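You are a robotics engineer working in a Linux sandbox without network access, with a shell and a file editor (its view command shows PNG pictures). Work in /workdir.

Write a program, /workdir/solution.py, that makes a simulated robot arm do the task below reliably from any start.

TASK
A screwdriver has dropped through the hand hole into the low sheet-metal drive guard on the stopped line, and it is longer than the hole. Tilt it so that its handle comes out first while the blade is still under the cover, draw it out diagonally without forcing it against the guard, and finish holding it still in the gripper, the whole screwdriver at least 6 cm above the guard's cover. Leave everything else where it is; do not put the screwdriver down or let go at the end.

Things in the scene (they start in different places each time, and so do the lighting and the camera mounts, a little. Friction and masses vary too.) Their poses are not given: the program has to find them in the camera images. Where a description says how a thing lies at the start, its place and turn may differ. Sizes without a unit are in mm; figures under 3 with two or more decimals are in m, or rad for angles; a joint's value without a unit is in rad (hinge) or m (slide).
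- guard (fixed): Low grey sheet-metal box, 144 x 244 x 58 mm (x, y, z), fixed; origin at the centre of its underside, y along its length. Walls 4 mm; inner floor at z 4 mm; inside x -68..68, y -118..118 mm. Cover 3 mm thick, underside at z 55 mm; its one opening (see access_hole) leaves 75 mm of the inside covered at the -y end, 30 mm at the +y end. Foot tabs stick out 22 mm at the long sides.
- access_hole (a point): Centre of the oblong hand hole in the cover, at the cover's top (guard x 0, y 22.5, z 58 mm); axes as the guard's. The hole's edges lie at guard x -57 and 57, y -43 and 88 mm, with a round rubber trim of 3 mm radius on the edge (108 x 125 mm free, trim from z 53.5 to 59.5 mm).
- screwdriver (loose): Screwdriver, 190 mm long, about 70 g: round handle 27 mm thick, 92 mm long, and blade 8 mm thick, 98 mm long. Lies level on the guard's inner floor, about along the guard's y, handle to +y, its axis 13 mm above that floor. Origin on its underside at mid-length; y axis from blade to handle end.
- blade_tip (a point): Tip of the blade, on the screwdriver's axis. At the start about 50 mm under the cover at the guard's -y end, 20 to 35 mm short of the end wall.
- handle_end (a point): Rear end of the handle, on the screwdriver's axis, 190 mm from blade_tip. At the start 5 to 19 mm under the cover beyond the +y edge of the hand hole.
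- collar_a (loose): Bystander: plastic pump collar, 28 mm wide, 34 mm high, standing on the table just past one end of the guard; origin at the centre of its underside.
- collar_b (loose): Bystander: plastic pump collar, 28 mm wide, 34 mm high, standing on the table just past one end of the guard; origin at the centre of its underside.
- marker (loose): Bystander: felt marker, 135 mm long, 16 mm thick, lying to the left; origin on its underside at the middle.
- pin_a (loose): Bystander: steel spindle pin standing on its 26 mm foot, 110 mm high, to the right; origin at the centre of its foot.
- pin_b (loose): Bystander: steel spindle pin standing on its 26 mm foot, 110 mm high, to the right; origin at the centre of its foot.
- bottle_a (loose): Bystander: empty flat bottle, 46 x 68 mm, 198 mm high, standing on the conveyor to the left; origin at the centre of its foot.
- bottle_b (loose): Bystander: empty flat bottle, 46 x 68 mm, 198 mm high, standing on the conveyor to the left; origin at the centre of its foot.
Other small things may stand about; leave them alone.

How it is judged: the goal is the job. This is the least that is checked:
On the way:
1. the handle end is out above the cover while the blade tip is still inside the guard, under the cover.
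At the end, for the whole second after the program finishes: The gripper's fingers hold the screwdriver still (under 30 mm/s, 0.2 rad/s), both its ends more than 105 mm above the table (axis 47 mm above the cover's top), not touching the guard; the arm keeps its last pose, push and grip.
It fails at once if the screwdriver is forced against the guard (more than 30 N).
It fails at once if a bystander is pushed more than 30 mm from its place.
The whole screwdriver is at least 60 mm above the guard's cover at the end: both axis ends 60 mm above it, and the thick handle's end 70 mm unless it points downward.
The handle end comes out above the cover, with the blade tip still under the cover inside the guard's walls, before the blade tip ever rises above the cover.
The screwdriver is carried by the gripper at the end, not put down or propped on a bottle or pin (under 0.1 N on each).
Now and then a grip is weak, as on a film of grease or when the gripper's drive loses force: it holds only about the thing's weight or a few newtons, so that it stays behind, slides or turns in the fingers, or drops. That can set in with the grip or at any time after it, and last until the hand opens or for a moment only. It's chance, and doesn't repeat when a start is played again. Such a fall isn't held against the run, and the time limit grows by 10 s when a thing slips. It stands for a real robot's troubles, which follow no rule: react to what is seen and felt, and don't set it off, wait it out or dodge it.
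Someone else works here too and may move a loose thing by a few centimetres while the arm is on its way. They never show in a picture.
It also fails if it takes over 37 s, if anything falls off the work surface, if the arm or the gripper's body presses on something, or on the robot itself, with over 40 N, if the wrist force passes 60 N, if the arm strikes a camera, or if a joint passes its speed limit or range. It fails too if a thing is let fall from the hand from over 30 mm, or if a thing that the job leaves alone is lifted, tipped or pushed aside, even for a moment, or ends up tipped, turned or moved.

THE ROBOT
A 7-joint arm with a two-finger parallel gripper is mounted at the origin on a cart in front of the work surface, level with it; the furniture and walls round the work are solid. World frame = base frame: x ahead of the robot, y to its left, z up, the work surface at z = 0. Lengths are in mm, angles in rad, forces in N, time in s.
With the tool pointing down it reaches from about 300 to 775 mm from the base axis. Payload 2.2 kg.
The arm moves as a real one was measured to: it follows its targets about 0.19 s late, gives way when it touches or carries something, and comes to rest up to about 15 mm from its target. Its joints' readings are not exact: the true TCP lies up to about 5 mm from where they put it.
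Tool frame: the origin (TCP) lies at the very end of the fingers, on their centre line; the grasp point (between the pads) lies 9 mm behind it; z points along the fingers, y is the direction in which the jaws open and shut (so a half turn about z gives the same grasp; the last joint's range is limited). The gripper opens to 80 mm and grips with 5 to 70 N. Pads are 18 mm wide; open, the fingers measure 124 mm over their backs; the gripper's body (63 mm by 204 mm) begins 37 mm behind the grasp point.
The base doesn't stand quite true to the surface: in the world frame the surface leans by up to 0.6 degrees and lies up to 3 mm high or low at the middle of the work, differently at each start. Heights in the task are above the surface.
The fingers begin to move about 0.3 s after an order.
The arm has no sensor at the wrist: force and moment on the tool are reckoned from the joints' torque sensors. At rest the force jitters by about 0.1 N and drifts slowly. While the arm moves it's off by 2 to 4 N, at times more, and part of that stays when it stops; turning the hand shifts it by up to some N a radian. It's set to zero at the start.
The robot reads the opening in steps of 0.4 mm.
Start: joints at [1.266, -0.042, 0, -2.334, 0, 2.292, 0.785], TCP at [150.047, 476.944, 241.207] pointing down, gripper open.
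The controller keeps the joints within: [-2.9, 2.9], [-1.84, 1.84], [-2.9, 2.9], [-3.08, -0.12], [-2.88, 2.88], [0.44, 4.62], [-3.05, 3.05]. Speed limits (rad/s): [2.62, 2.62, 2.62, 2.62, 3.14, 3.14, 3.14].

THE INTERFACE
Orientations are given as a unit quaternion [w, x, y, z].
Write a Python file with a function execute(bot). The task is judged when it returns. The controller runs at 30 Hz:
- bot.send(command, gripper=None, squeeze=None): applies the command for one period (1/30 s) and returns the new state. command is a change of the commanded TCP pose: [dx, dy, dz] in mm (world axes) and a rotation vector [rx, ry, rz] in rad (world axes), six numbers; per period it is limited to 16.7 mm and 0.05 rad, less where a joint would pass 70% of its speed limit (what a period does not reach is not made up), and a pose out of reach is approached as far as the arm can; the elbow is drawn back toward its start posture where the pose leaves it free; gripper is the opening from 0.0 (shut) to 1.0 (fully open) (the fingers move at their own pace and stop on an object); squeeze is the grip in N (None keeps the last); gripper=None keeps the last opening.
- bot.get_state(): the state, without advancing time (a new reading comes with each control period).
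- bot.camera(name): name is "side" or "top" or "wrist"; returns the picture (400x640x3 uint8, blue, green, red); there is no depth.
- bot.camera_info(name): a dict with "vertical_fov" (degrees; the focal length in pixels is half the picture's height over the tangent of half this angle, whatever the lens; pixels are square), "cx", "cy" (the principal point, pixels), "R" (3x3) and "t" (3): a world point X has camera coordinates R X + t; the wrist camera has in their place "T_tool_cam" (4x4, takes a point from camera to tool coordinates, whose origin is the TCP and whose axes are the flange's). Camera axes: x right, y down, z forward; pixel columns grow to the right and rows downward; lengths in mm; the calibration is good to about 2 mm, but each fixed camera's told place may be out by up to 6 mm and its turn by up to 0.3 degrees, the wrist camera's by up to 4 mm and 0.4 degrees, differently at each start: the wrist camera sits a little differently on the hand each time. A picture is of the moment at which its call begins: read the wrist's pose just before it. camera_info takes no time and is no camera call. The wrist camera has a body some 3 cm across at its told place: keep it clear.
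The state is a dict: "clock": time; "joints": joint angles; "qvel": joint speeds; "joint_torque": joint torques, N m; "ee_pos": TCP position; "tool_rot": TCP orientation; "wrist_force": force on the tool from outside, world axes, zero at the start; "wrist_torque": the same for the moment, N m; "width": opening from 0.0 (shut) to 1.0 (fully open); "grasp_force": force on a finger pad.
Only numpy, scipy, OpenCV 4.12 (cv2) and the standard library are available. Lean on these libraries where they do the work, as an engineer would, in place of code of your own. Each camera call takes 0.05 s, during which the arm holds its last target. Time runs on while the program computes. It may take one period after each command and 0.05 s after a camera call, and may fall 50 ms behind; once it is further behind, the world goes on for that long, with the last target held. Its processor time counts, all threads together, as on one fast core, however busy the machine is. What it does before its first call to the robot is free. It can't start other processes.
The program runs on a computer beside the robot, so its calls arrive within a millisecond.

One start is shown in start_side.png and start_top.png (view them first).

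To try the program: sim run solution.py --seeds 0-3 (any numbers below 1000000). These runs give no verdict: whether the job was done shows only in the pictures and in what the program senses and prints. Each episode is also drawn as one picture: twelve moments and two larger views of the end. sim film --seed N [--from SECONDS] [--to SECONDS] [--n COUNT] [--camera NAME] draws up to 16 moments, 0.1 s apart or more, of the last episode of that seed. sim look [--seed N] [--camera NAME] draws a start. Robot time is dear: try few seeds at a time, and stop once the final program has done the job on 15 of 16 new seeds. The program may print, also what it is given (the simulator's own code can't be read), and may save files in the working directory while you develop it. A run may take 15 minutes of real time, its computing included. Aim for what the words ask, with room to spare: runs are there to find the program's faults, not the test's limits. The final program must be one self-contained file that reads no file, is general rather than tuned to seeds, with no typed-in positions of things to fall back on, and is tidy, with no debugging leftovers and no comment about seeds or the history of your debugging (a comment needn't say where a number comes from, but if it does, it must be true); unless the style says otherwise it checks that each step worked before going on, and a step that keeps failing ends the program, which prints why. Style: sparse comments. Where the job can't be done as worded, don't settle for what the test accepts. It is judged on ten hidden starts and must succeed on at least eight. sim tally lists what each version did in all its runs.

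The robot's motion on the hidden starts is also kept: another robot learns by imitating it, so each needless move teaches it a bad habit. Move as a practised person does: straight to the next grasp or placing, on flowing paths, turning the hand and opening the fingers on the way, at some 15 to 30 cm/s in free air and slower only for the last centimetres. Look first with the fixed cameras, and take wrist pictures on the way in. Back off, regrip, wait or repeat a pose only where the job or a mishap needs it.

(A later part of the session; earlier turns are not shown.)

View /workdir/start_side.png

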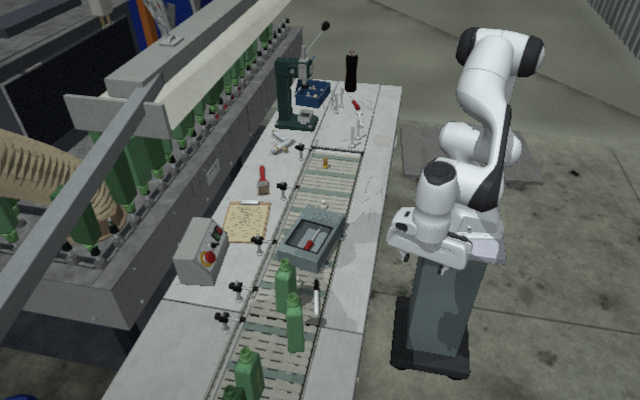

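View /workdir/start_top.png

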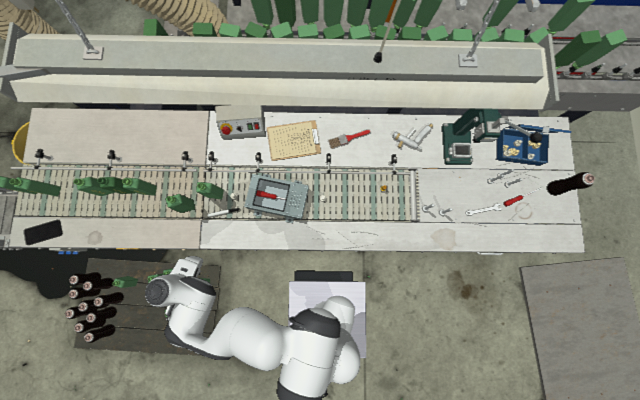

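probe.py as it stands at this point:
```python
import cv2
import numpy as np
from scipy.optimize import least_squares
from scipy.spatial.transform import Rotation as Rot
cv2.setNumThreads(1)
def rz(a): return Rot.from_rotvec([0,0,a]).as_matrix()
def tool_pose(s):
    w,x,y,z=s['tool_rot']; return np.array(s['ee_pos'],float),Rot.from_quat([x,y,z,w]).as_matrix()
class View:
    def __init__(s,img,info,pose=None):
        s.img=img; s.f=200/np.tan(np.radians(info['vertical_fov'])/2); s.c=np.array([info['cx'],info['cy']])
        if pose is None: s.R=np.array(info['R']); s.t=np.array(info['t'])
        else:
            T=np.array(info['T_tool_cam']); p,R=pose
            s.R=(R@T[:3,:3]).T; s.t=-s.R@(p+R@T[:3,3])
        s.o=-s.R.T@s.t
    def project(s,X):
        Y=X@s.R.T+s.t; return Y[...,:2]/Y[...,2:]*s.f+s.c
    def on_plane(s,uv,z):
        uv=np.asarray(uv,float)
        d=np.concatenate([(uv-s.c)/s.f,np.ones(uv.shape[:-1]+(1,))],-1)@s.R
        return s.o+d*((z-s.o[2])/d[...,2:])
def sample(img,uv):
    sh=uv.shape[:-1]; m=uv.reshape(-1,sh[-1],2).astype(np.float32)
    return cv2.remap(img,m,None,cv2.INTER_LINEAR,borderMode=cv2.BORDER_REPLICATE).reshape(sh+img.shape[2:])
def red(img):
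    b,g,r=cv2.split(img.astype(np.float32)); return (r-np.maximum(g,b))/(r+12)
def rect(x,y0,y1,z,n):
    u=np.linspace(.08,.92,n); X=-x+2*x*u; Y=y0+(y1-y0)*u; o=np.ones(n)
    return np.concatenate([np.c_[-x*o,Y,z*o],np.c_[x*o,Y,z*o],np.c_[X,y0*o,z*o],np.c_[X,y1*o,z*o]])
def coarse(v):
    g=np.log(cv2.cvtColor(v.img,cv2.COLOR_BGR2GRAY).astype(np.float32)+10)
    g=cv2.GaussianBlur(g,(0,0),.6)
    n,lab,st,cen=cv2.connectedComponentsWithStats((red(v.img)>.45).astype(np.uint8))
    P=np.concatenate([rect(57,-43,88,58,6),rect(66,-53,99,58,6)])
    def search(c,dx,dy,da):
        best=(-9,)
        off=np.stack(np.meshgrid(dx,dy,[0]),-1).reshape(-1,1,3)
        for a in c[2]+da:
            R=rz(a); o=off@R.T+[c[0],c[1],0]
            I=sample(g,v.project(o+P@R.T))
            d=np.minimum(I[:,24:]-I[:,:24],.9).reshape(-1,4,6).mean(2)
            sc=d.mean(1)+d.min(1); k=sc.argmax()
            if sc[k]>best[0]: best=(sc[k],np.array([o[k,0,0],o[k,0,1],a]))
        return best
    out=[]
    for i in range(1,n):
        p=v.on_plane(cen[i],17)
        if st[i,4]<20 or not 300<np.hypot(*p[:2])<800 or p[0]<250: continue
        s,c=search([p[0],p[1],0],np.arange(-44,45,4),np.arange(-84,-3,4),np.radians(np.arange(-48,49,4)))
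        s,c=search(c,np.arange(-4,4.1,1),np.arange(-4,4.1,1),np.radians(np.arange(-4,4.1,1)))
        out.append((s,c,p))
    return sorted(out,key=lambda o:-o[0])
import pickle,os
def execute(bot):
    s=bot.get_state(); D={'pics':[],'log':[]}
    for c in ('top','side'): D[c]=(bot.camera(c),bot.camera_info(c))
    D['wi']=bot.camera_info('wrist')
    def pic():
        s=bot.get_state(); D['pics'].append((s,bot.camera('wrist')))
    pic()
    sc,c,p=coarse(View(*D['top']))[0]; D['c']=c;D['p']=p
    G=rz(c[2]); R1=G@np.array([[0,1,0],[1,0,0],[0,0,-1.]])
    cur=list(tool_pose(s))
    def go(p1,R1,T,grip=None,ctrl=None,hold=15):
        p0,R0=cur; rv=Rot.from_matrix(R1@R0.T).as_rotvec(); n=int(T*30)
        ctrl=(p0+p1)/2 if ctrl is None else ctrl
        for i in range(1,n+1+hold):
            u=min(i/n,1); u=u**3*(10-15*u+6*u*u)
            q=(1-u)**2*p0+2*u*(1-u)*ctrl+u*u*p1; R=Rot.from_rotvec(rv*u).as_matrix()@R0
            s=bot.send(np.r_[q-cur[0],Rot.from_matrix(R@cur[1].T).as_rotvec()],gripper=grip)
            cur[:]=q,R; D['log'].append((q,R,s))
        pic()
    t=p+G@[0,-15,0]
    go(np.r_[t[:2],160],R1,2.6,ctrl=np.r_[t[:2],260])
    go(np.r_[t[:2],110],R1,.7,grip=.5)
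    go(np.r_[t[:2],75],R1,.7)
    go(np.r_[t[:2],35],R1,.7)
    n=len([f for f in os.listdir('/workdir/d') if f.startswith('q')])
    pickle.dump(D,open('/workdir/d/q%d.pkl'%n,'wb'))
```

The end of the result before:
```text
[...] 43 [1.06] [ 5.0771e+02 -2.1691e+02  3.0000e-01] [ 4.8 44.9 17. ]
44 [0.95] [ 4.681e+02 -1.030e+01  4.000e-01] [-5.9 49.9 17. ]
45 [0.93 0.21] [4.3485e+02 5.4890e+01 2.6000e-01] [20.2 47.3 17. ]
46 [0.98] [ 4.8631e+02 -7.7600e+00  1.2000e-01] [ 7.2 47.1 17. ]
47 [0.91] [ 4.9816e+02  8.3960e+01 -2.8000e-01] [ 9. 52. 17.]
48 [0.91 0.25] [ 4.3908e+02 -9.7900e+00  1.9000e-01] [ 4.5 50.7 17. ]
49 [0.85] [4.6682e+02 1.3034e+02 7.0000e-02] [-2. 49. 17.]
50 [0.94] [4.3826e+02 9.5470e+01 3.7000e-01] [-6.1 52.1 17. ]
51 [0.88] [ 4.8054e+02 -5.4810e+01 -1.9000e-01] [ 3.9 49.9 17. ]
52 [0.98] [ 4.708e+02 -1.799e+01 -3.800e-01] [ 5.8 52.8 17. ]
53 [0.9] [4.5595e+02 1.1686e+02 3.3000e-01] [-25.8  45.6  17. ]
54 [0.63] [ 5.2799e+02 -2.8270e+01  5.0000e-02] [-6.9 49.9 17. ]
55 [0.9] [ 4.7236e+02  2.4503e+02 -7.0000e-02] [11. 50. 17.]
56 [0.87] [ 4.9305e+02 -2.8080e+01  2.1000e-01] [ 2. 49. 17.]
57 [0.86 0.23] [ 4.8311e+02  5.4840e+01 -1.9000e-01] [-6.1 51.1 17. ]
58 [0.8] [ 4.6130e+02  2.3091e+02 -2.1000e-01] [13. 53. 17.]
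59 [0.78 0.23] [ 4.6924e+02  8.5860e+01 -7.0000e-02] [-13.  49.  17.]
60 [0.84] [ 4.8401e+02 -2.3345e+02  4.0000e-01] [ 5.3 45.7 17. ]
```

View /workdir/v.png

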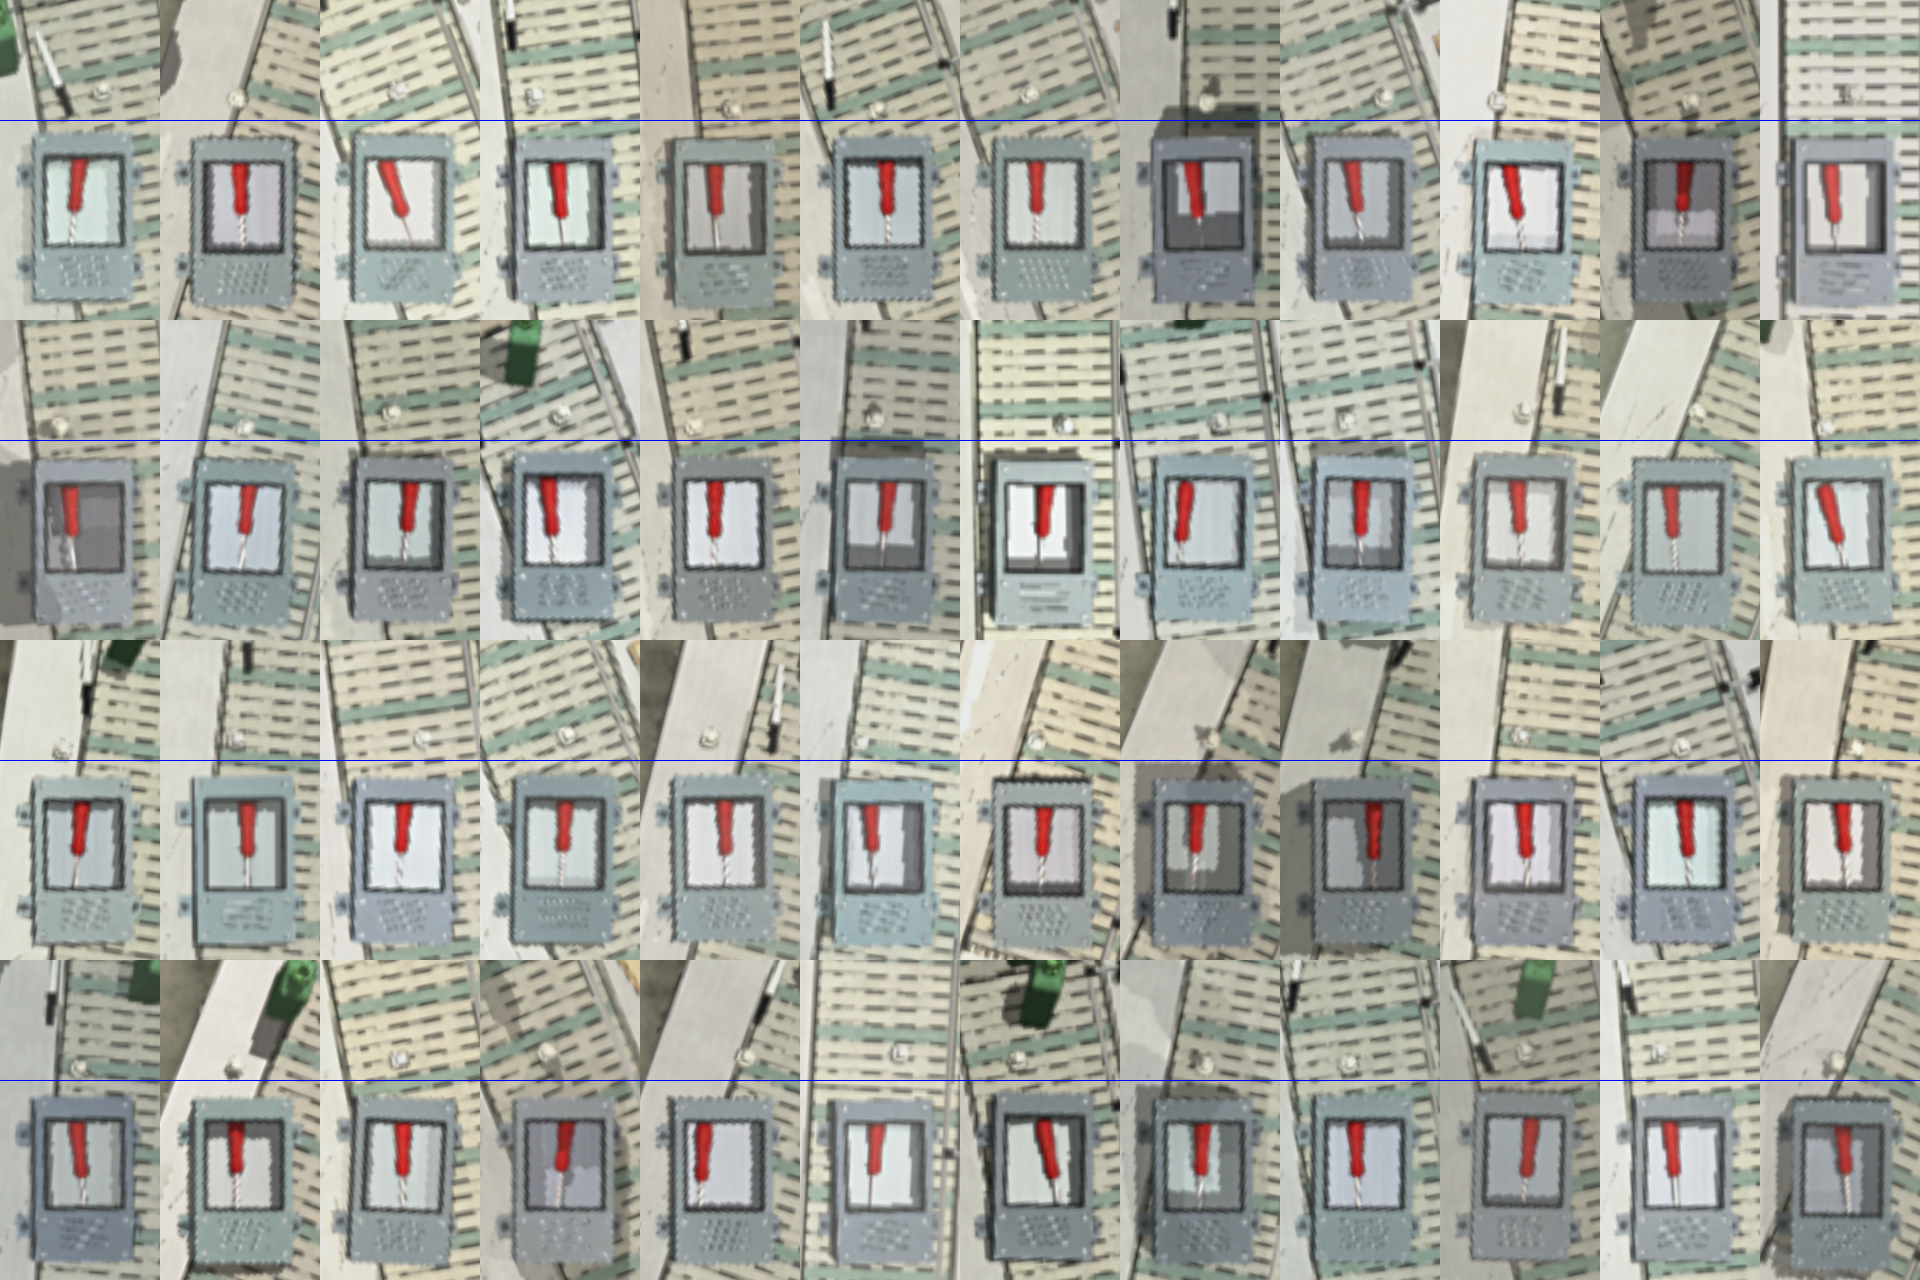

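```bash
cd /workdir; cat > solution.py <<'E'
"""Draw the screwdriver out of the drive guard, handle first.

A pose is (x, y, z, yaw, pitch). For the guard it is its origin, for the hand the TCP, and for
the screwdriver the place on its axis where it is gripped; +y runs from blade to handle.
"""
import cv2
import numpy as np
from scipy.interpolate import CubicHermiteSpline, PchipInterpolator
from scipy.optimize import least_squares
from scipy.spatial.transform import Rotation

cv2.setNumThreads(1)

PERIOD, LAG = 1 / 30, 0.19
TOOL_DOWN = np.array([[0.0, 1, 0], [1, 0, 0], [0, 0, -1]])
PALM, FINGER_BACK, SQUEEZE = 46.0, 22.0, 40.0
COVER, TRIM_TOP, HOLE_SIDE, AXIS_HEIGHT = 58.0, 59.5, 54.0, 17.0
LENGTH, GRIP_AT, RADIUS = 190.0, 126.0, 13.0
END_HEIGHT = COVER + 92
MAX_FORCE = 12.0

# The handle's outline as a row of balls: distance from the blade tip, radius.
BALL_AT = np.arange(102.0, 182.1, 2.0)
BALL_RADIUS = np.interp(BALL_AT, [102, 106, 108, 114, 120, 130, 146, 162, 174, 178, 182],
                        [4.2, 8.4, 10.1, 10.6, 10.3, 9.3, 10.9, 12.6, 13.0, 12.2, 8.2])

# The way out, in the guard's frame: blade tip y and z, tilt in degrees, seconds to get there.
WAY_OUT = np.array([[-109, 19, 1.5, 0.7], [-110, 15, 10, 0.5], [-105, 15, 19, 0.4],
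                    [-80, 20, 26, 0.35], [-45, 33, 32, 0.3], [-20, 64, 35, 0.25],
                    [-12, END_HEIGHT, 35, 0.65]])


class Failure(Exception):
    pass


# ---------------------------------------------------------------- geometry

def turn(pose):
    cy, sy, cp, sp = np.cos(pose[3]), np.sin(pose[3]), np.cos(pose[4]), np.sin(pose[4])
    return np.array([[cy, -sy * cp, sy * sp], [sy, cy * cp, -cy * sp], [0, sp, cp]])


def place(pose, points):
    return np.asarray(points, float) @ turn(pose).T + pose[:3]


def shifted(pose, offset):
    return np.r_[place(pose, offset), pose[3:]]


def to_world(guard, pose):
    return np.r_[place(guard, pose[:3]), pose[3] + guard[3], pose[4]]


def to_guard(guard, pose):
    return np.r_[(pose[:3] - guard[:3]) @ turn(guard), pose[3] - guard[3], pose[4]]


def ends(driver):
    return place(driver, [[0, -GRIP_AT, 0], [0, LENGTH - GRIP_AT, 0]])


def tool_frame(state):
    return np.array(state["ee_pos"]), Rotation.from_quat(np.roll(state["tool_rot"], -1)).as_matrix()


def outline(half, y0, y1, z):
    corners = np.array([[-half, y1, z], [half, y1, z], [half, y0, z], [-half, y0, z]], float)
    return np.stack([corners, np.roll(corners, -1, 0)], 1)


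def along(segments, count):
    """Points spread along the segments, and the direction at each."""
    span = segments[:, 1:] - segments[:, :1]
    points = segments[:, :1] + span * np.linspace(0.1, 0.9, count)[:, None]
    units = span / np.linalg.norm(span, axis=2, keepdims=True)
    return points.reshape(-1, 3), np.repeat(units[:, 0], count, 0)


def grid(*axes):
    return np.stack(np.meshgrid(*axes), -1).reshape(-1, 1, len(axes))


# ---------------------------------------------------------------- vision

_PAD = np.array([[[7.9, 42, 0], [7.9, 49, 0]], [[9.4, 50.4, -2], [9.4, 50.4, -15]],
                 [[9.8, 49.1, -17], [-4.2, 49.1, -17]], [[-7.9, 48, -17], [-7.9, 42, -17]]])
PAD_EDGES = along(np.concatenate([_PAD, _PAD[:, ::-1] * [1, -1, 1]]), 6)
FINGER = np.array([[x, y, z] for x in (-11, 11) for y, z in
                   ((-2.5, 1.5), (17, 1.5), (-2.5, -PALM), (FINGER_BACK + 5, -PALM))])
TRIM_EDGE = along(outline(59.6, -45.6, 90.6, COVER), 24)
TRIM_LINE = along(outline(57, -43, 88, COVER), 6)[0]
ROUND_TRIM = along(outline(65, -52, 97, COVER), 6)[0]


class View:
    def __init__(self, image, info, rotation, origin):
        self.image, self.rotation, self.origin = image, rotation, origin
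        self.focal = image.shape[0] / 2 / np.tan(np.radians(info["vertical_fov"]) / 2)
        self.centre = np.array([info["cx"], info["cy"]])
        grey = cv2.cvtColor(image, cv2.COLOR_BGR2GRAY).astype(np.float32)
        self.shade = cv2.GaussianBlur(np.log(grey + 8), (0, 0), 0.7)
        blue, green, red = cv2.split(image.astype(np.float32))
        self.red = (red - np.maximum(green, blue) > 0.35 * (red + 12)).astype(np.uint8)
        self.hidden = np.ones(grey.shape, np.uint8)
        self.hidden[3:-8, 3:-3] = 0

    def project(self, points):
        local = (points - self.origin) @ self.rotation
        return local[..., :2] / np.maximum(local[..., 2:], 1) * self.focal + self.centre

    def rays(self, pixels):
        rays = np.c_[(pixels - self.centre) / self.focal, np.ones(len(pixels))] @ self.rotation.T
        return rays / np.linalg.norm(rays, axis=1, keepdims=True)

    def on_level(self, pixels, z):
        rays = self.rays(pixels)
        return self.origin + rays * (z - self.origin[2]) / rays[:, 2:]

    def sample(self, pixels):
        return cv2.remap(self.shade, pixels.astype(np.float32), None, cv2.INTER_LINEAR,
                         borderMode=cv2.BORDER_REPLICATE)

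    def visible(self, pixels):
        u, v = np.clip(np.round(pixels), 0, np.array(self.hidden.shape[::-1]) - 1).astype(int).T
        return self.hidden[v, u] == 0

    def normals(self, points, directions):
        pixels = self.project(points)
        step = self.project(points + directions) - pixels
        return pixels, step[:, ::-1] * [1, -1] / np.linalg.norm(step, axis=1, keepdims=True)


def fit_edges(view, edges, model, params, stiffness):
    """Fit model(params, points) to dark-to-light edges. Returns params and the points that agree."""
    points, directions = edges
    start = params
    for reach in (5, 2):
        placed = model(params, points)
        pixels, normals = view.normals(placed, model(params, points + directions) - placed)
        steps = np.arange(-reach - 1, reach + 1.1, 0.25)
        profile = view.sample(pixels[:, None] + steps[:, None] * normals[:, None])
        rise = profile[:, 8:] - profile[:, :-8]
        found = pixels + steps[4:-4][rise.argmax(1), None] * normals
        good = (rise.max(1) > 0.1) & view.visible(found)

        def misfit(p):
            return ((view.project(model(p, points)) - found) * normals).sum(1)[good]

        params = least_squares(lambda p: np.r_[misfit(p), (p - start) * stiffness], params,
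                               loss="cauchy", f_scale=0.5, x_scale="jac", max_nfev=15).x
    return params, int((abs(misfit(params)) < 1.2).sum())


def calibrate_wrist(image, info):
    """The wrist camera's place on the hand, from the outline of the fully open finger pads."""
    mount = np.array(info["T_tool_cam"], float)
    view = View(image, info, mount[:3, :3], mount[:3, 3].copy())
    normals = view.normals(*PAD_EDGES)[1]
    shifts = grid(np.arange(-3, 8.5, 0.6), np.arange(-5, 6.5, 0.6), [-3, -1, 1, 3])
    pixels = view.project(PAD_EDGES[0] - shifts)
    contrast = view.sample(pixels + 2 * normals) - view.sample(pixels - 2 * normals)
    shift = shifts[np.clip(contrast, -0.5, 0.6).mean(1).argmax(), 0]
    shift, agreed = fit_edges(view, PAD_EDGES, lambda t, points: points - t, shift, 0.02)
    if agreed >= 30:
        mount[:3, 3] += shift
    return mount


def search_guard(view, guard, xs, ys, degrees):
    """The best match near guard for the dark trim within the lighter cover, and its score."""
    best = (-np.inf, guard)
    for yaw in guard[3] + np.radians(degrees):
        pose = np.r_[guard[:3], yaw, 0]
        origins = place(pose, grid(xs, ys, [0]))
        trim, cover = (view.sample(view.project(origins + p @ turn(pose).T))
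                       for p in (TRIM_LINE, ROUND_TRIM))
        sides = np.minimum(cover - trim, 0.9).reshape(len(origins), 4, -1).mean(2)
        score = sides.mean(1) + sides.min(1)
        if score.max() > best[0]:
            best = (score.max(), np.r_[origins[score.argmax(), 0], yaw, 0])
    return best


def survey(view):
    """Rough poses of the guard (world) and the screwdriver (guard frame) from a fixed camera."""
    _, _, stats, centres = cv2.connectedComponentsWithStats(view.red)
    found = []
    for spot in view.on_level(centres[1:][stats[1:, 4] > 15], AXIS_HEIGHT):
        if spot[0] > 200 and np.hypot(*spot[:2]) < 775:
            guard = search_guard(view, np.r_[spot[:2], 0, 0, 0], np.arange(-44, 45, 4),
                                 np.arange(-80, -11, 4), np.arange(-52, 53, 4))[1]
            found.append((*search_guard(view, guard, *[np.arange(-4, 5)] * 3), spot))
    score, guard, spot = max(found, key=lambda f: f[0], default=(0, None, None))
    if score < 0.4:
        return None
    x, y = to_guard(guard, np.r_[spot, 0, 0])[:2]
    return guard, np.array([x, y - 15, AXIS_HEIGHT, 0, 0])


def refine_guard(view, guard):
    fitted, agreed = fit_edges(view, TRIM_EDGE, lambda p, points: place(np.r_[p, 0], points),
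                               guard[:4], np.array([0.1, 0.1, 0.1, 10]))
    return np.r_[fitted, 0] if agreed >= 25 else None


def handle_outlines(view, guard):
    """For each red patch, the rays (guard frame) along its edge where nothing cuts it off."""
    patches = []
    for contour in cv2.findContours(view.red, cv2.RETR_EXTERNAL, cv2.CHAIN_APPROX_NONE)[0]:
        pixels = contour[::1 + len(contour) // 120, 0].astype(float)
        x, y, _ = ((view.on_level(pixels, guard[2] + COVER - 1.5) - guard[:3]) @ turn(guard)).T
        off_trim = abs(np.maximum(abs(x) - 57, abs(y - 22.5) - 65.5)) > 6
        pixels = pixels[off_trim & view.visible(pixels)]
        if len(pixels) >= 12:
            patches.append(view.rays(pixels) @ turn(guard))
    return (view.origin - guard[:3]) @ turn(guard), patches


def gaps(driver, eye, rays):
    """By how much each ray misses the handle's surface."""
    balls = place(driver, np.outer(BALL_AT - GRIP_AT, [0, 1, 0])) - eye
    squared = (balls ** 2).sum(1) - (rays @ balls.T) ** 2
    return (np.sqrt(np.maximum(squared, 1e-9)) - BALL_RADIUS).min(1)


def fit_handle(eye, rays, guess, free, stiffness=0.0):
    """Fit the free members of the pose to the outline. Returns the misfit and the pose."""
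    def pose(p):
        full = guess.copy()
        full[free] = p
        return full

    scale = np.array([1, 1, 1, 0.02, 0.02])[free]
    fit = least_squares(
        lambda p: np.r_[gaps(pose(p), eye, rays), (p - guess[free]) / scale * stiffness],
        guess[free], loss="soft_l1", f_scale=0.5, x_scale=scale, max_nfev=25, ftol=1e-3)
    return np.percentile(abs(fit.fun[:len(rays)]), 85), pose(fit.x)


def locate(view, guard, guess):
    """The screwdriver's pose in the guard's frame, wherever it lies in the picture, or None."""
    eye, patches = handle_outlines(view, guard)
    patches = [rays for rays in patches if len(rays) >= 30]
    if not patches:
        return None
    rays = min(patches, key=lambda r: np.median(gaps(guess, eye, r)))
    misfit, driver = fit_handle(eye, rays, np.r_[guess[:2], AXIS_HEIGHT, guess[3], 0], [0, 1, 3])
    if misfit < 0.7:
        return driver
    starts = [guess]
    for z in (AXIS_HEIGHT, COVER):
        points = eye + rays * (z - eye[2]) / rays[:, 2:]
        axis = np.linalg.svd(points - points.mean(0), full_matrices=False)[2][0]
        for way in (axis, -axis):
            starts.append(np.r_[points.mean(0) - 15 * way, np.arctan2(-way[0], way[1]), 0])
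    misfit, driver = min((fit_handle(eye, rays, s, [0, 1, 2, 3, 4], 0.01) for s in starts),
                         key=lambda fit: fit[0])
    if abs(driver[2] - AXIS_HEIGHT) < 8 and abs(driver[4]) < 0.15 and in_hole(driver):
        misfit, driver = fit_handle(eye, rays, np.r_[driver[:2], AXIS_HEIGHT, driver[3], 0], [0, 1, 3])
    return driver if misfit < 1.0 else None


def in_hole(driver):
    return abs(driver[0]) < 68 and abs(driver[1]) < 118 and driver[2] < COVER - 20


def blade_inside(driver):
    x, y, z = ends(driver)[0]
    return abs(x) < 72 and abs(y) < 124 and z < COVER - 3


# ---------------------------------------------------------------- motion

class Arm:
    """Follows a stream of poses and trims out the arm's own slow position error."""

    def __init__(self, bot):
        self.bot, self.state = bot, bot.get_state()
        self.sent = tool_frame(self.state)
        self.goal = np.zeros(5)
        self.goal = self.pose
        self.speed, self.trim = np.zeros(5), np.zeros(5)
        self.trail = [(self.state["clock"], self.goal)]
        self.unloaded = np.zeros(3)

    @property
    def pose(self):
        position, rotation = tool_frame(self.state)
        x, y, z = rotation[:, 0]
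        yaw = self.goal[3] + (np.arctan2(-x, y) - self.goal[3] + np.pi) % (2 * np.pi) - np.pi
        return np.r_[position, yaw, np.arcsin(z)]

    @property
    def width(self):
        return 80 * self.state["width"]

    @property
    def force(self):
        return self.state["wrist_force"] - self.unloaded

    def tare(self):
        self.unloaded = np.array(self.state["wrist_force"])

    def step(self, goal, opening=None, trim=True):
        self.speed, self.goal = (goal - self.goal) / PERIOD, goal
        aim = goal + self.trim
        position, rotation = self.sent
        move = aim[:3] - position
        move *= min(1, 16 / (np.linalg.norm(move) + 1e-9))
        spin = Rotation.from_matrix(turn(aim) @ TOOL_DOWN @ rotation.T).as_rotvec()
        spin *= min(1, 0.045 / (np.linalg.norm(spin) + 1e-9))
        self.sent = position + move, Rotation.from_rotvec(spin).as_matrix() @ rotation
        self.state = self.bot.send(np.r_[move, spin], squeeze=SQUEEZE,
                                   gripper=None if opening is None else opening / 80)
        self.trail = self.trail[-15:] + [(self.state["clock"], goal)]
        if trim:
            times, goals = map(np.array, zip(*self.trail))
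            due = np.array([np.interp(times[-1] - LAG, times, g) for g in goals.T])
            pace = abs(goal - due) / LAG / [60, 60, 60, 0.3, 0.3]
            limit = np.array([15, 15, 15, 0.04, 0.04])
            self.trim += 2.5 * PERIOD * (due - self.pose) / (1 + pace ** 2 + 0.1 * (pace ** 2).sum())
            self.trim = np.clip(self.trim, -limit, limit)

    def curve(self, goal, pace, end_speed=(0, 0, 0), least=0.3):
        """Poses that lead smoothly from the present motion to goal at about pace mm/s."""
        change = goal - self.goal
        seconds = max(np.linalg.norm(change[:3]) / pace, np.linalg.norm(change[3:]) / 0.7, least)
        count = round(seconds / PERIOD)
        spline = CubicHermiteSpline([0, count * PERIOD], [self.goal, goal],
                                    [self.speed, np.r_[end_speed, 0, 0]])
        return spline(np.arange(1, count + 1) * PERIOD)

    def follow(self, poses, opening=None, limit=MAX_FORCE):
        """False if something was in the way."""
        for pose in poses:
            self.step(pose, opening)
            if np.linalg.norm(self.force) > limit:
                self.speed = np.zeros(5)
                return False
        return True

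    def dwell(self, seconds, opening=None):
        for _ in range(round(seconds / PERIOD)):
            self.step(self.goal, opening, trim=False)


# ---------------------------------------------------------------- the job

def grasp_plan(driver):
    """Hand pose (guard frame) and opening for the handle; the opening is None if there is no room."""
    tilt = abs(driver[4])
    palm_room = driver[2] + PALM * np.cos(tilt) - 25 * np.sin(tilt) - TRIM_TOP - 0.3
    near_guard = abs(driver[0]) < 185 and abs(driver[1]) < 235
    hand = shifted(driver, [0, 0, -min(palm_room, 7) if near_guard else -7])
    if not in_hole(driver):
        return hand, 46.0
    cos, sin = abs(np.cos(driver[3])), abs(np.sin(driver[3]))
    room = (HOLE_SIDE - 1 - abs(driver[0]) - 10 * sin) / max(cos, 0.1) - FINGER_BACK - RADIUS
    outer, inner = np.clip(room, 0, 7), 8.0
    hand = shifted(hand, [np.sign(driver[0]) * (outer - inner) / 2, 0, 0])
    return hand, 2 * RADIUS + outer + inner if room > 2.5 else None


def way_out(driver):
    """Screwdriver poses (guard frame), one per period, from where it lies to the final hold."""
    tip, butt = ends(driver)
    if blade_inside(driver):
        steps = WAY_OUT
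        if butt[2] > COVER:
            steps = WAY_OUT[np.r_[WAY_OUT[:-1, 0] > tip[1] + 10, True]]
        knots = [[0, y, z, 0, max(np.radians(tilt), driver[4])] for y, z, tilt, _ in steps]
        seconds = steps[:, 3].copy()
        seconds[0] = max(0.7, np.linalg.norm(knots[0][:3] - tip) / 50, abs(driver[3]) / 0.4)
    else:
        rise = END_HEIGHT - min(tip[2], butt[2] - 10)
        knots, seconds = [np.r_[tip + [0, 0, rise], driver[3:]]], [0.4 + rise / 200]
    times = np.r_[0, np.cumsum(seconds)]
    knots = np.vstack([np.r_[tip, driver[3:]], knots])
    spline = PchipInterpolator(np.r_[-1, times, times[-1] + 1], np.vstack([knots[0], knots, knots[-1]]))
    return [shifted(p, [0, GRIP_AT, 0]) for p in spline(np.arange(1, times[-1] / PERIOD + 1) * PERIOD)]


class Job:
    def __init__(self, bot):
        self.bot, self.arm = bot, Arm(bot)
        for name in ("top", "side"):
            info = bot.camera_info(name)
            rotation = np.array(info["R"]).T
            found = survey(View(bot.camera(name), info, rotation, -rotation @ info["t"]))
            if found:
                break
        else:
            raise Failure("no guard with a screwdriver in it is to be seen")
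        self.guard, self.driver = found
        self.info = bot.camera_info("wrist")
        self.mount = calibrate_wrist(bot.camera("wrist"), self.info)
        self.guard_known = False

    def picture(self):
        position, rotation = tool_frame(self.arm.state)
        view = View(self.bot.camera("wrist"), self.info, rotation @ self.mount[:3, :3],
                    position + rotation @ self.mount[:3, 3])
        for side in (-1, 1):
            corners = (FINGER + [0, self.arm.width / 2, 0]) * [1, side, 1]
            pixels = view.project(position + corners @ rotation.T).astype(np.int32)
            cv2.fillConvexPoly(view.hidden, cv2.convexHull(pixels), 1)
        return view

    def look(self):
        """Update both poses from a wrist picture. False if the screwdriver was not made out."""
        view = self.picture()
        guard = self.guard
        if not self.guard_known:
            span = np.arange(-24, 25, 1.5)
            guard = search_guard(view, guard, span, span, np.arange(-4, 5, 2))[1]
        guard = refine_guard(view, guard)
        if guard is not None:
            self.guard, self.guard_known = guard, True
        driver = locate(view, self.guard, self.driver) if self.guard_known else None
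        if driver is not None:
            driver[3] = (driver[3] + 4) % (2 * np.pi) - 4
            self.driver = driver
        return driver is not None

    def target(self):
        """World pose and opening for the next contact: the grasp, or else the rolling stroke."""
        hand, opening = grasp_plan(self.driver)
        if opening is None:
            x = np.sign(self.driver[0]) * min(abs(self.driver[0]) + 8, HOLE_SIDE - FINGER_BACK)
            hand = shifted(self.driver, [x - self.driver[0], 15, RADIUS])
        return to_world(self.guard, hand), opening or 0.0

    def glide_to(self, height, pace, sink):
        """Move to height over the target, to arrive going down at sink mm/s."""
        hand, opening = self.target()
        poses = self.arm.curve(shifted(hand, [0, 0, height]), pace, -sink * turn(hand)[:, 2])
        return self.arm.follow(poses, opening if height < 100 else None)

    def close_in(self):
        """Come down on the handle, correcting from a picture on the way. False if that went wrong."""
        if not self.glide_to(75, 150, 120):
            return False
        self.arm.tare()
        seen = self.look()
        for sink in (60, 0, 0):
            aimed = self.target()
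            if not seen or not self.glide_to(32, 90, sink):
                return False
            self.look()
            hand, opening = self.target()
            if np.hypot(*(hand - aimed[0])[:2]) < 4 and abs(opening - aimed[1]) < 8:
                break
        return self.glide_to(0, 45, 0)

    def roll_inward(self):
        """Roll a handle that lies too near the hole's side inward under the shut fingertips."""
        arm = self.arm
        x = self.driver[0]
        stroke = min(2 * abs(x), 2 * (10 + abs(to_guard(self.guard, arm.goal)[0]) - abs(x)))
        pressed = shifted(arm.goal, [0, 0, -4])
        for goal, pace in ((pressed, 30), (shifted(pressed, [-np.sign(x) * stroke, 0, 0]), 40)):
            for pose in arm.curve(goal, pace):
                arm.step(pose, trim=False)
        arm.dwell(LAG)

    def grip(self):
        arm = self.arm
        for _ in range(24):
            arm.dwell(PERIOD, 0)
            if arm.state["grasp_force"] > SQUEEZE / 2:
                break
        return self.holding()

    def holding(self):
        return abs(self.arm.width - 2 * RADIUS) < 5

    def in_hand(self, expected):
        """The held screwdriver's pose (guard frame) as the wrist camera shows it, or None."""
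        eye, patches = handle_outlines(self.picture(), self.guard)
        patches = [rays for rays in patches if np.median(gaps(expected, eye, rays)) < 25]
        if not patches:
            return None
        misfit, driver = fit_handle(eye, np.vstack(patches), expected, [0, 1, 2, 3, 4], 0.15)
        return driver if misfit < 1.5 else None

    def draw_out(self):
        """Take the gripped screwdriver out. False if it has to be gripped anew."""
        arm, guard = self.arm, self.guard
        hand = to_guard(guard, arm.pose)
        hold = (self.driver[:3] - hand[:3]) @ turn(hand) * [0, 1, 1]
        start = to_guard(guard, arm.goal)
        path = [to_world(guard, shifted(p, -hold)) for p in way_out(shifted(start, hold))]
        for i, pose in enumerate(path):
            arm.step(pose, trim=i > 8)
            expected = shifted(to_guard(guard, arm.pose), hold)
            if not self.holding():
                print("the screwdriver slipped out of the fingers")
                return False
            if not blade_inside(expected):
                continue
            trouble = None
            if np.linalg.norm(arm.force) > MAX_FORCE and i > 8:
                trouble = "the screwdriver is caught"
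            elif arm.state["grasp_force"] < SQUEEZE / 8:
                trouble = "the grip has gone weak"
            elif i in (24, 44):
                seen = self.in_hand(expected)
                if seen is not None and np.linalg.norm(ends(seen) - ends(expected), axis=1).max() > 12:
                    trouble = "the screwdriver has moved in the fingers"
            if trouble:
                print(trouble)
                self.lay_back([to_world(guard, start)] + path[:i])
                return False
        return self.settle(hold)

    def lay_back(self, path):
        self.arm.follow(path[::-1])
        self.arm.dwell(LAG)

    def settle(self, hold):
        """Check that the screwdriver hangs still and high enough; lift it further if it has sagged."""
        arm, last = self.arm, None
        for _ in range(8):
            arm.dwell(0.3)
            if not self.holding():
                print("the screwdriver slipped out of the fingers")
                return False
            hand = to_guard(self.guard, arm.pose)
            expected = shifted(hand, hold)
            seen = self.in_hand(expected)
            if seen is None:
                continue
            tips = ends(seen)
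            lack = END_HEIGHT - tips[:, 2].min()
            reference = ends(expected) if last is None else last
            last = tips
            if lack > 18:
                arm.follow(arm.curve(arm.goal + [0, 0, lack, 0, 0], 150, least=0.5))
            elif np.linalg.norm(tips - reference, axis=1).max() < 8:
                return True
        raise Failure("the screwdriver does not come to rest in the fingers")

    def back_off(self, height):
        """Open the fingers, rise and look again."""
        arm = self.arm
        if self.holding():
            arm.dwell(0.45, min(arm.width + 10, 40))
        hand = to_guard(self.guard, arm.pose)
        over = np.r_[self.driver[:2], max(height, hand[2]), 0, 0]
        if hand[2] < COVER + 10:
            clear = np.r_[hand[:2], COVER + 15, hand[3:]]
            arm.follow(arm.curve(to_world(self.guard, clear), 120, (0, 0, 120)), limit=np.inf)
        arm.follow(arm.curve(to_world(self.guard, over), 150, least=0.5), 42, limit=np.inf)
        arm.tare()

    def run(self):
        if not self.glide_to(150, 230, 170):
            raise Failure("something is in the arm's way")
        for _ in range(6):
            if not self.look():
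                self.back_off(200)
                if not self.look():
                    self.back_off(300)
                    continue
            if self.close_in():
                if grasp_plan(self.driver)[1] is None:
                    self.roll_inward()
                elif self.grip() and self.draw_out():
                    return
            self.back_off(110)
        raise Failure("the screwdriver could not be found, gripped or drawn out in six tries")


def execute(bot):
    try:
        Job(bot).run()
        print("holding the screwdriver above the guard")
    except Failure as failure:
        print("gave up:", failure)
E
cat > hooks.py <<'E'

import pickle,time,os
np.set_printoptions(suppress=True,precision=2,linewidth=170)
_exec=execute
class W:
    def __init__(s,bot): s.b=bot; s.log=[]; s.pics=[]; s.ev=[]; s.over=None; s.job=None; s.t0=None; s.n=0
    def get_state(s): return s.b.get_state()
    def camera_info(s,n): return s.b.camera_info(n)
    def camera(s,n):
        st=s.b.get_state(); im=s.b.camera(n); s.pics.append((n,st,im)); return im
    def send(s,c,gripper=None,squeeze=None):
        if DROP is not None and s.t0 is not None and s.n==1:
            t=s.b.get_state()['clock']-s.t0
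            if DROP-.3<t<DROP+.0: gripper=.42
            elif DROP<=t<DROP+.1: gripper=0
        st=s.b.send(c,gripper=gripper,squeeze=squeeze)
        if s.job: s.log.append((st,s.job.arm.goal.copy(),s.job.arm.trim.copy(),s.job.guard.copy(),s.job.arm.force.copy()))
        return st
def wrap(name):
    f=getattr(Job,name)
    def g(self,*a):
        w=self.bot; w.job=self
        if name=='draw_out': w.t0=self.arm.state['clock']; w.n+=1
        t=time.process_time(); r=f(self,*a); t=time.process_time()-t
        x=''
        if name=='look': x='g %s d %s cpu %.3f'%(self.guard,self.driver*[1,1,1,57.3,57.3],t)
        if name=='in_hand' and r is not None: x='diff %s ends %s cpu %.3f'%((r-a[0])*[1,1,1,57.3,57.3],np.linalg.norm(ends(r)-ends(a[0]),axis=1),t)
        if name in('grip','close_in','settle','roll_inward'): x='w %.1f gf %.1f F %s'%(self.arm.width,self.arm.state['grasp_force'],self.arm.force)
        print('%.2f'%self.arm.state['clock'],name,r if r is None or name!='in_hand' else '','hand',to_guard(self.guard,self.arm.pose)*[1,1,1,57.3,57.3],x)
        w.ev.append((name,len(w.pics)-1,self.guard.copy(),self.driver.copy(),a,r))
        return r
    setattr(Job,name,g)
for n in ('look','in_hand','grip','close_in','settle','roll_inward','draw_out','lay_back','back_off'): wrap(n)
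def execute(bot):
    w=W(bot)
    try: _exec(w)
    finally:
        n=len([f for f in os.listdir('/workdir/d') if f.startswith('e')]); print('saved',n)
        pickle.dump(dict(log=w.log,pics=w.pics,ev=w.ev,mount=w.job.mount,info=w.job.info),open('/workdir/d/e%d.pkl'%n,'wb'))
E
cat > dev.sh <<'E'
#!/bin/bash
(cat solution.py; echo "DROP=${2:-None}"; cat hooks.py) > dev.py; sim run dev.py --seeds $1
E
chmod +x dev.sh
cat > t.py <<'E'
from solution import *
import pickle,time
np.set_printoptions(suppress=True,precision=2)
class B:
    def __init__(s,D): s.D=D; s.j=0
    def get_state(s): return s.D['pics'][s.j][0]
    def camera_info(s,n): return s.D['wi'] if n=='wrist' else s.D[n][1]
    def camera(s,n): return s.D['pics'][s.j][1] if n=='wrist' else s.D[n][0]
for n in ('q0','q1','r0','r1'):
    b=B(pickle.load(open('d/%s.pkl'%n,'rb'))); t=time.time(); J=Job(b); print(n,J.guard,J.driver,J.mount[:3,3],time.time()-t)
    for j in range(1,min(len(b.D['pics']),11)):
        b.j=j; J.arm.state=b.get_state(); t=time.time(); r=J.look(); t=time.time()-t
        eye,P=handle_outlines(J.picture(),J.guard)
        print(r,J.guard,J.driver*[1,1,1,57,57],round(t,3),[np.percentile(gaps(J.driver,eye,p),[10,50,90]) for p in P])
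E
python3 t.py
```

```text
q0 [444.05  80.69   0.     0.37   0.  ] [-3.09 35.06 17.    0.    0.  ] [ 83.61  28.01 -92.09] 0.040998220443725586
True [449.98  71.93   2.75   0.36   0.  ] [-5.98 27.39  1.15 -0.58 -6.96] 0.041 [array([-0.39,  0.  ,  0.31])]
True [449.96  73.65   2.66   0.37   0.  ] [-5.44 29.35  7.72 -0.62 -3.2 ] 0.031 [array([-0.35, -0.01,  0.37])]
True [450.05  74.64   2.72   0.37   0.  ] [-3.89 35.44 17.   -0.92  0.  ] 0.011 [array([-0.66, -0.29,  0.13])]
True [450.18  75.63   2.92   0.37   0.  ] [-3.51 36.27 17.   -1.29  0.  ] 0.01 [array([-0.51, -0.15,  0.22])]
q1 [476.8   22.43   0.    -0.35   0.  ] [ 6. 41. 17.  0.  0.] [ 85.04  24.88 -93.31] 0.03839516639709473
True [474.58  21.24   1.    -0.33   0.  ] [ 4.1  32.93  6.13 -4.41 -1.76] 0.041 [array([-0.43, -0.01,  0.43])]
True [474.88  22.76   1.52  -0.33   0.  ] [ 5.52 38.45 17.   -4.79  0.  ] 0.011 [array([-0.6 , -0.15,  0.15])]
True [475.01  23.58   1.64  -0.33   0.  ] [ 5.5  38.45 17.   -5.03  0.  ] 0.009 [array([-0.5 , -0.16,  0.14])]
True [475.16  24.5    2.02  -0.33   0.  ] [ 5.65 39.2  17.   -4.96  0.  ] 0.009 [array([-0.32, -0.11,  0.25])]
r0 [433.34 -73.57   0.    -0.33   0.  ] [ 5.84 33.92 17.    0.    0.  ] [ 81.7   25.2  -95.95] 0.04018282890319824
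True [441.55 -76.43   5.48  -0.33   0.  ] [ 5.03 25.06 -1.28 -4.2  -5.05] 0.04 [array([-0.46, -0.02,  0.37])]
True [440.19 -76.3    6.1   -0.33   0.  ] [ 9.23 26.23 -3.19 -5.86 -5.53] 0.03 [array([165.63, 171.19, 175.2 ]), array([-0.33, -0.01,  0.28])]
True [442.17 -77.19   5.74  -0.33   0.  ] [ 3.28 27.54 -0.67 -3.44 -7.39] 0.032 [array([-0.39,  0.  ,  0.37])]
True [440.6  -74.52   4.96  -0.32   0.  ] [ 5.87 31.8   2.49 -4.41 -3.57] 0.034 [array([-0.46, -0.14,  0.48])]
True [442.6  -78.58   6.14  -0.33   0.  ] [ 7.54 20.89 -0.83 -4.79 -5.17] 0.032 [array([-0.34, -0.01,  0.36])]
True [440.44 -78.07   7.31  -0.33   0.  ] [ 3.44 27.68  1.87 -3.67 -7.13] 0.037 [array([-0.37, -0.02,  0.36])]
True [441.7  -74.66   4.23  -0.32   0.  ] [ 11.24  26.12  -1.93  -9.35 -11.06] 0.032 [array([187.93, 190.62, 195.54]), array([159.42, 165.19, 170.87]), array([-0.41, -0.  ,  0.41])]
True [441.61 -74.83   5.17  -0.33   0.  ] [ 6.61 27.55  4.3  -4.85 -3.85] 0.033 [array([-0.35, -0.01,  0.32])]
True [442.45 -73.99   5.19  -0.32   0.  ] [ 4.36 34.73 17.   -3.86  0.  ] 0.012 [array([-0.48, -0.19,  0.18])]
True [442.71 -73.06   5.27  -0.32   0.  ] [ 4.57 34.79 17.   -4.72  0.  ] 0.009 [array([-0.34, -0.07,  0.3 ])]
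r1 [474.94 -34.56   0.     0.07   0.  ] [-6. 32. 17.  0.  0.] [ 81.51  25.07 -91.12] 0.03950309753417969
True [476.52 -30.6   -0.96   0.07   0.  ] [-7.38 35.52 17.   -3.74  0.  ] 0.018 [array([173.79, 178.17, 184.4 ]), array([-0.64, -0.29,  0.13])]
True [475.19 -31.21  -1.09   0.07   0.  ] [-7.96 34.98 17.   -4.1   0.  ] 0.009 [array([-0.53, -0.24,  0.19])]
True [477.14 -31.28  -1.4    0.07   0.  ] [-7.19 34.8  17.   -3.65  0.  ] 0.008 [array([-0.58, -0.25,  0.2 ])]
True [474.91 -29.96  -1.47   0.07   0.  ] [-7.7  34.87 17.   -3.84  0.  ] 0.035 [array([180.18, 184.76, 188.68]), array([-0.84, -0.32,  0.19])]
True [477.79 -32.47  -0.19   0.06   0.  ] [-7.28 25.17  2.71 -4.3  -5.15] 0.032 [array([176.46, 181.73, 185.84]), array([-0.41, -0.01,  0.38])]
True [476.01 -33.31   0.42   0.07   0.  ] [-6.9  34.83 17.   -3.94  0.  ] 0.01 [array([-0.56, -0.24,  0.12])]
True [477.3  -36.27  -2.36   0.07   0.  ] [ -6.67  40.86  11.21 -22.18 -47.48] 0.036 [array([146.44, 151.68, 154.79]), array([-0.6 , -0.05,  0.75])]
True [476.54 -30.15  -1.43   0.07   0.  ] [-7.66 35.61 17.   -4.1   0.  ] 0.011 [array([150.47, 152.99, 155.91]), array([-0.52, -0.15,  0.19])]
True [477.25 -28.06  -0.89   0.07   0.  ] [-7.62 35.71 17.   -4.    0.  ] 0.008 [array([-0.39, -0.08,  0.21])]
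True [477.52 -26.98  -0.75   0.07   0.  ] [-7.51 36.2  17.   -3.84  0.  ] 0.009 [array([-0.3 ,  0.02,  0.25])]
```

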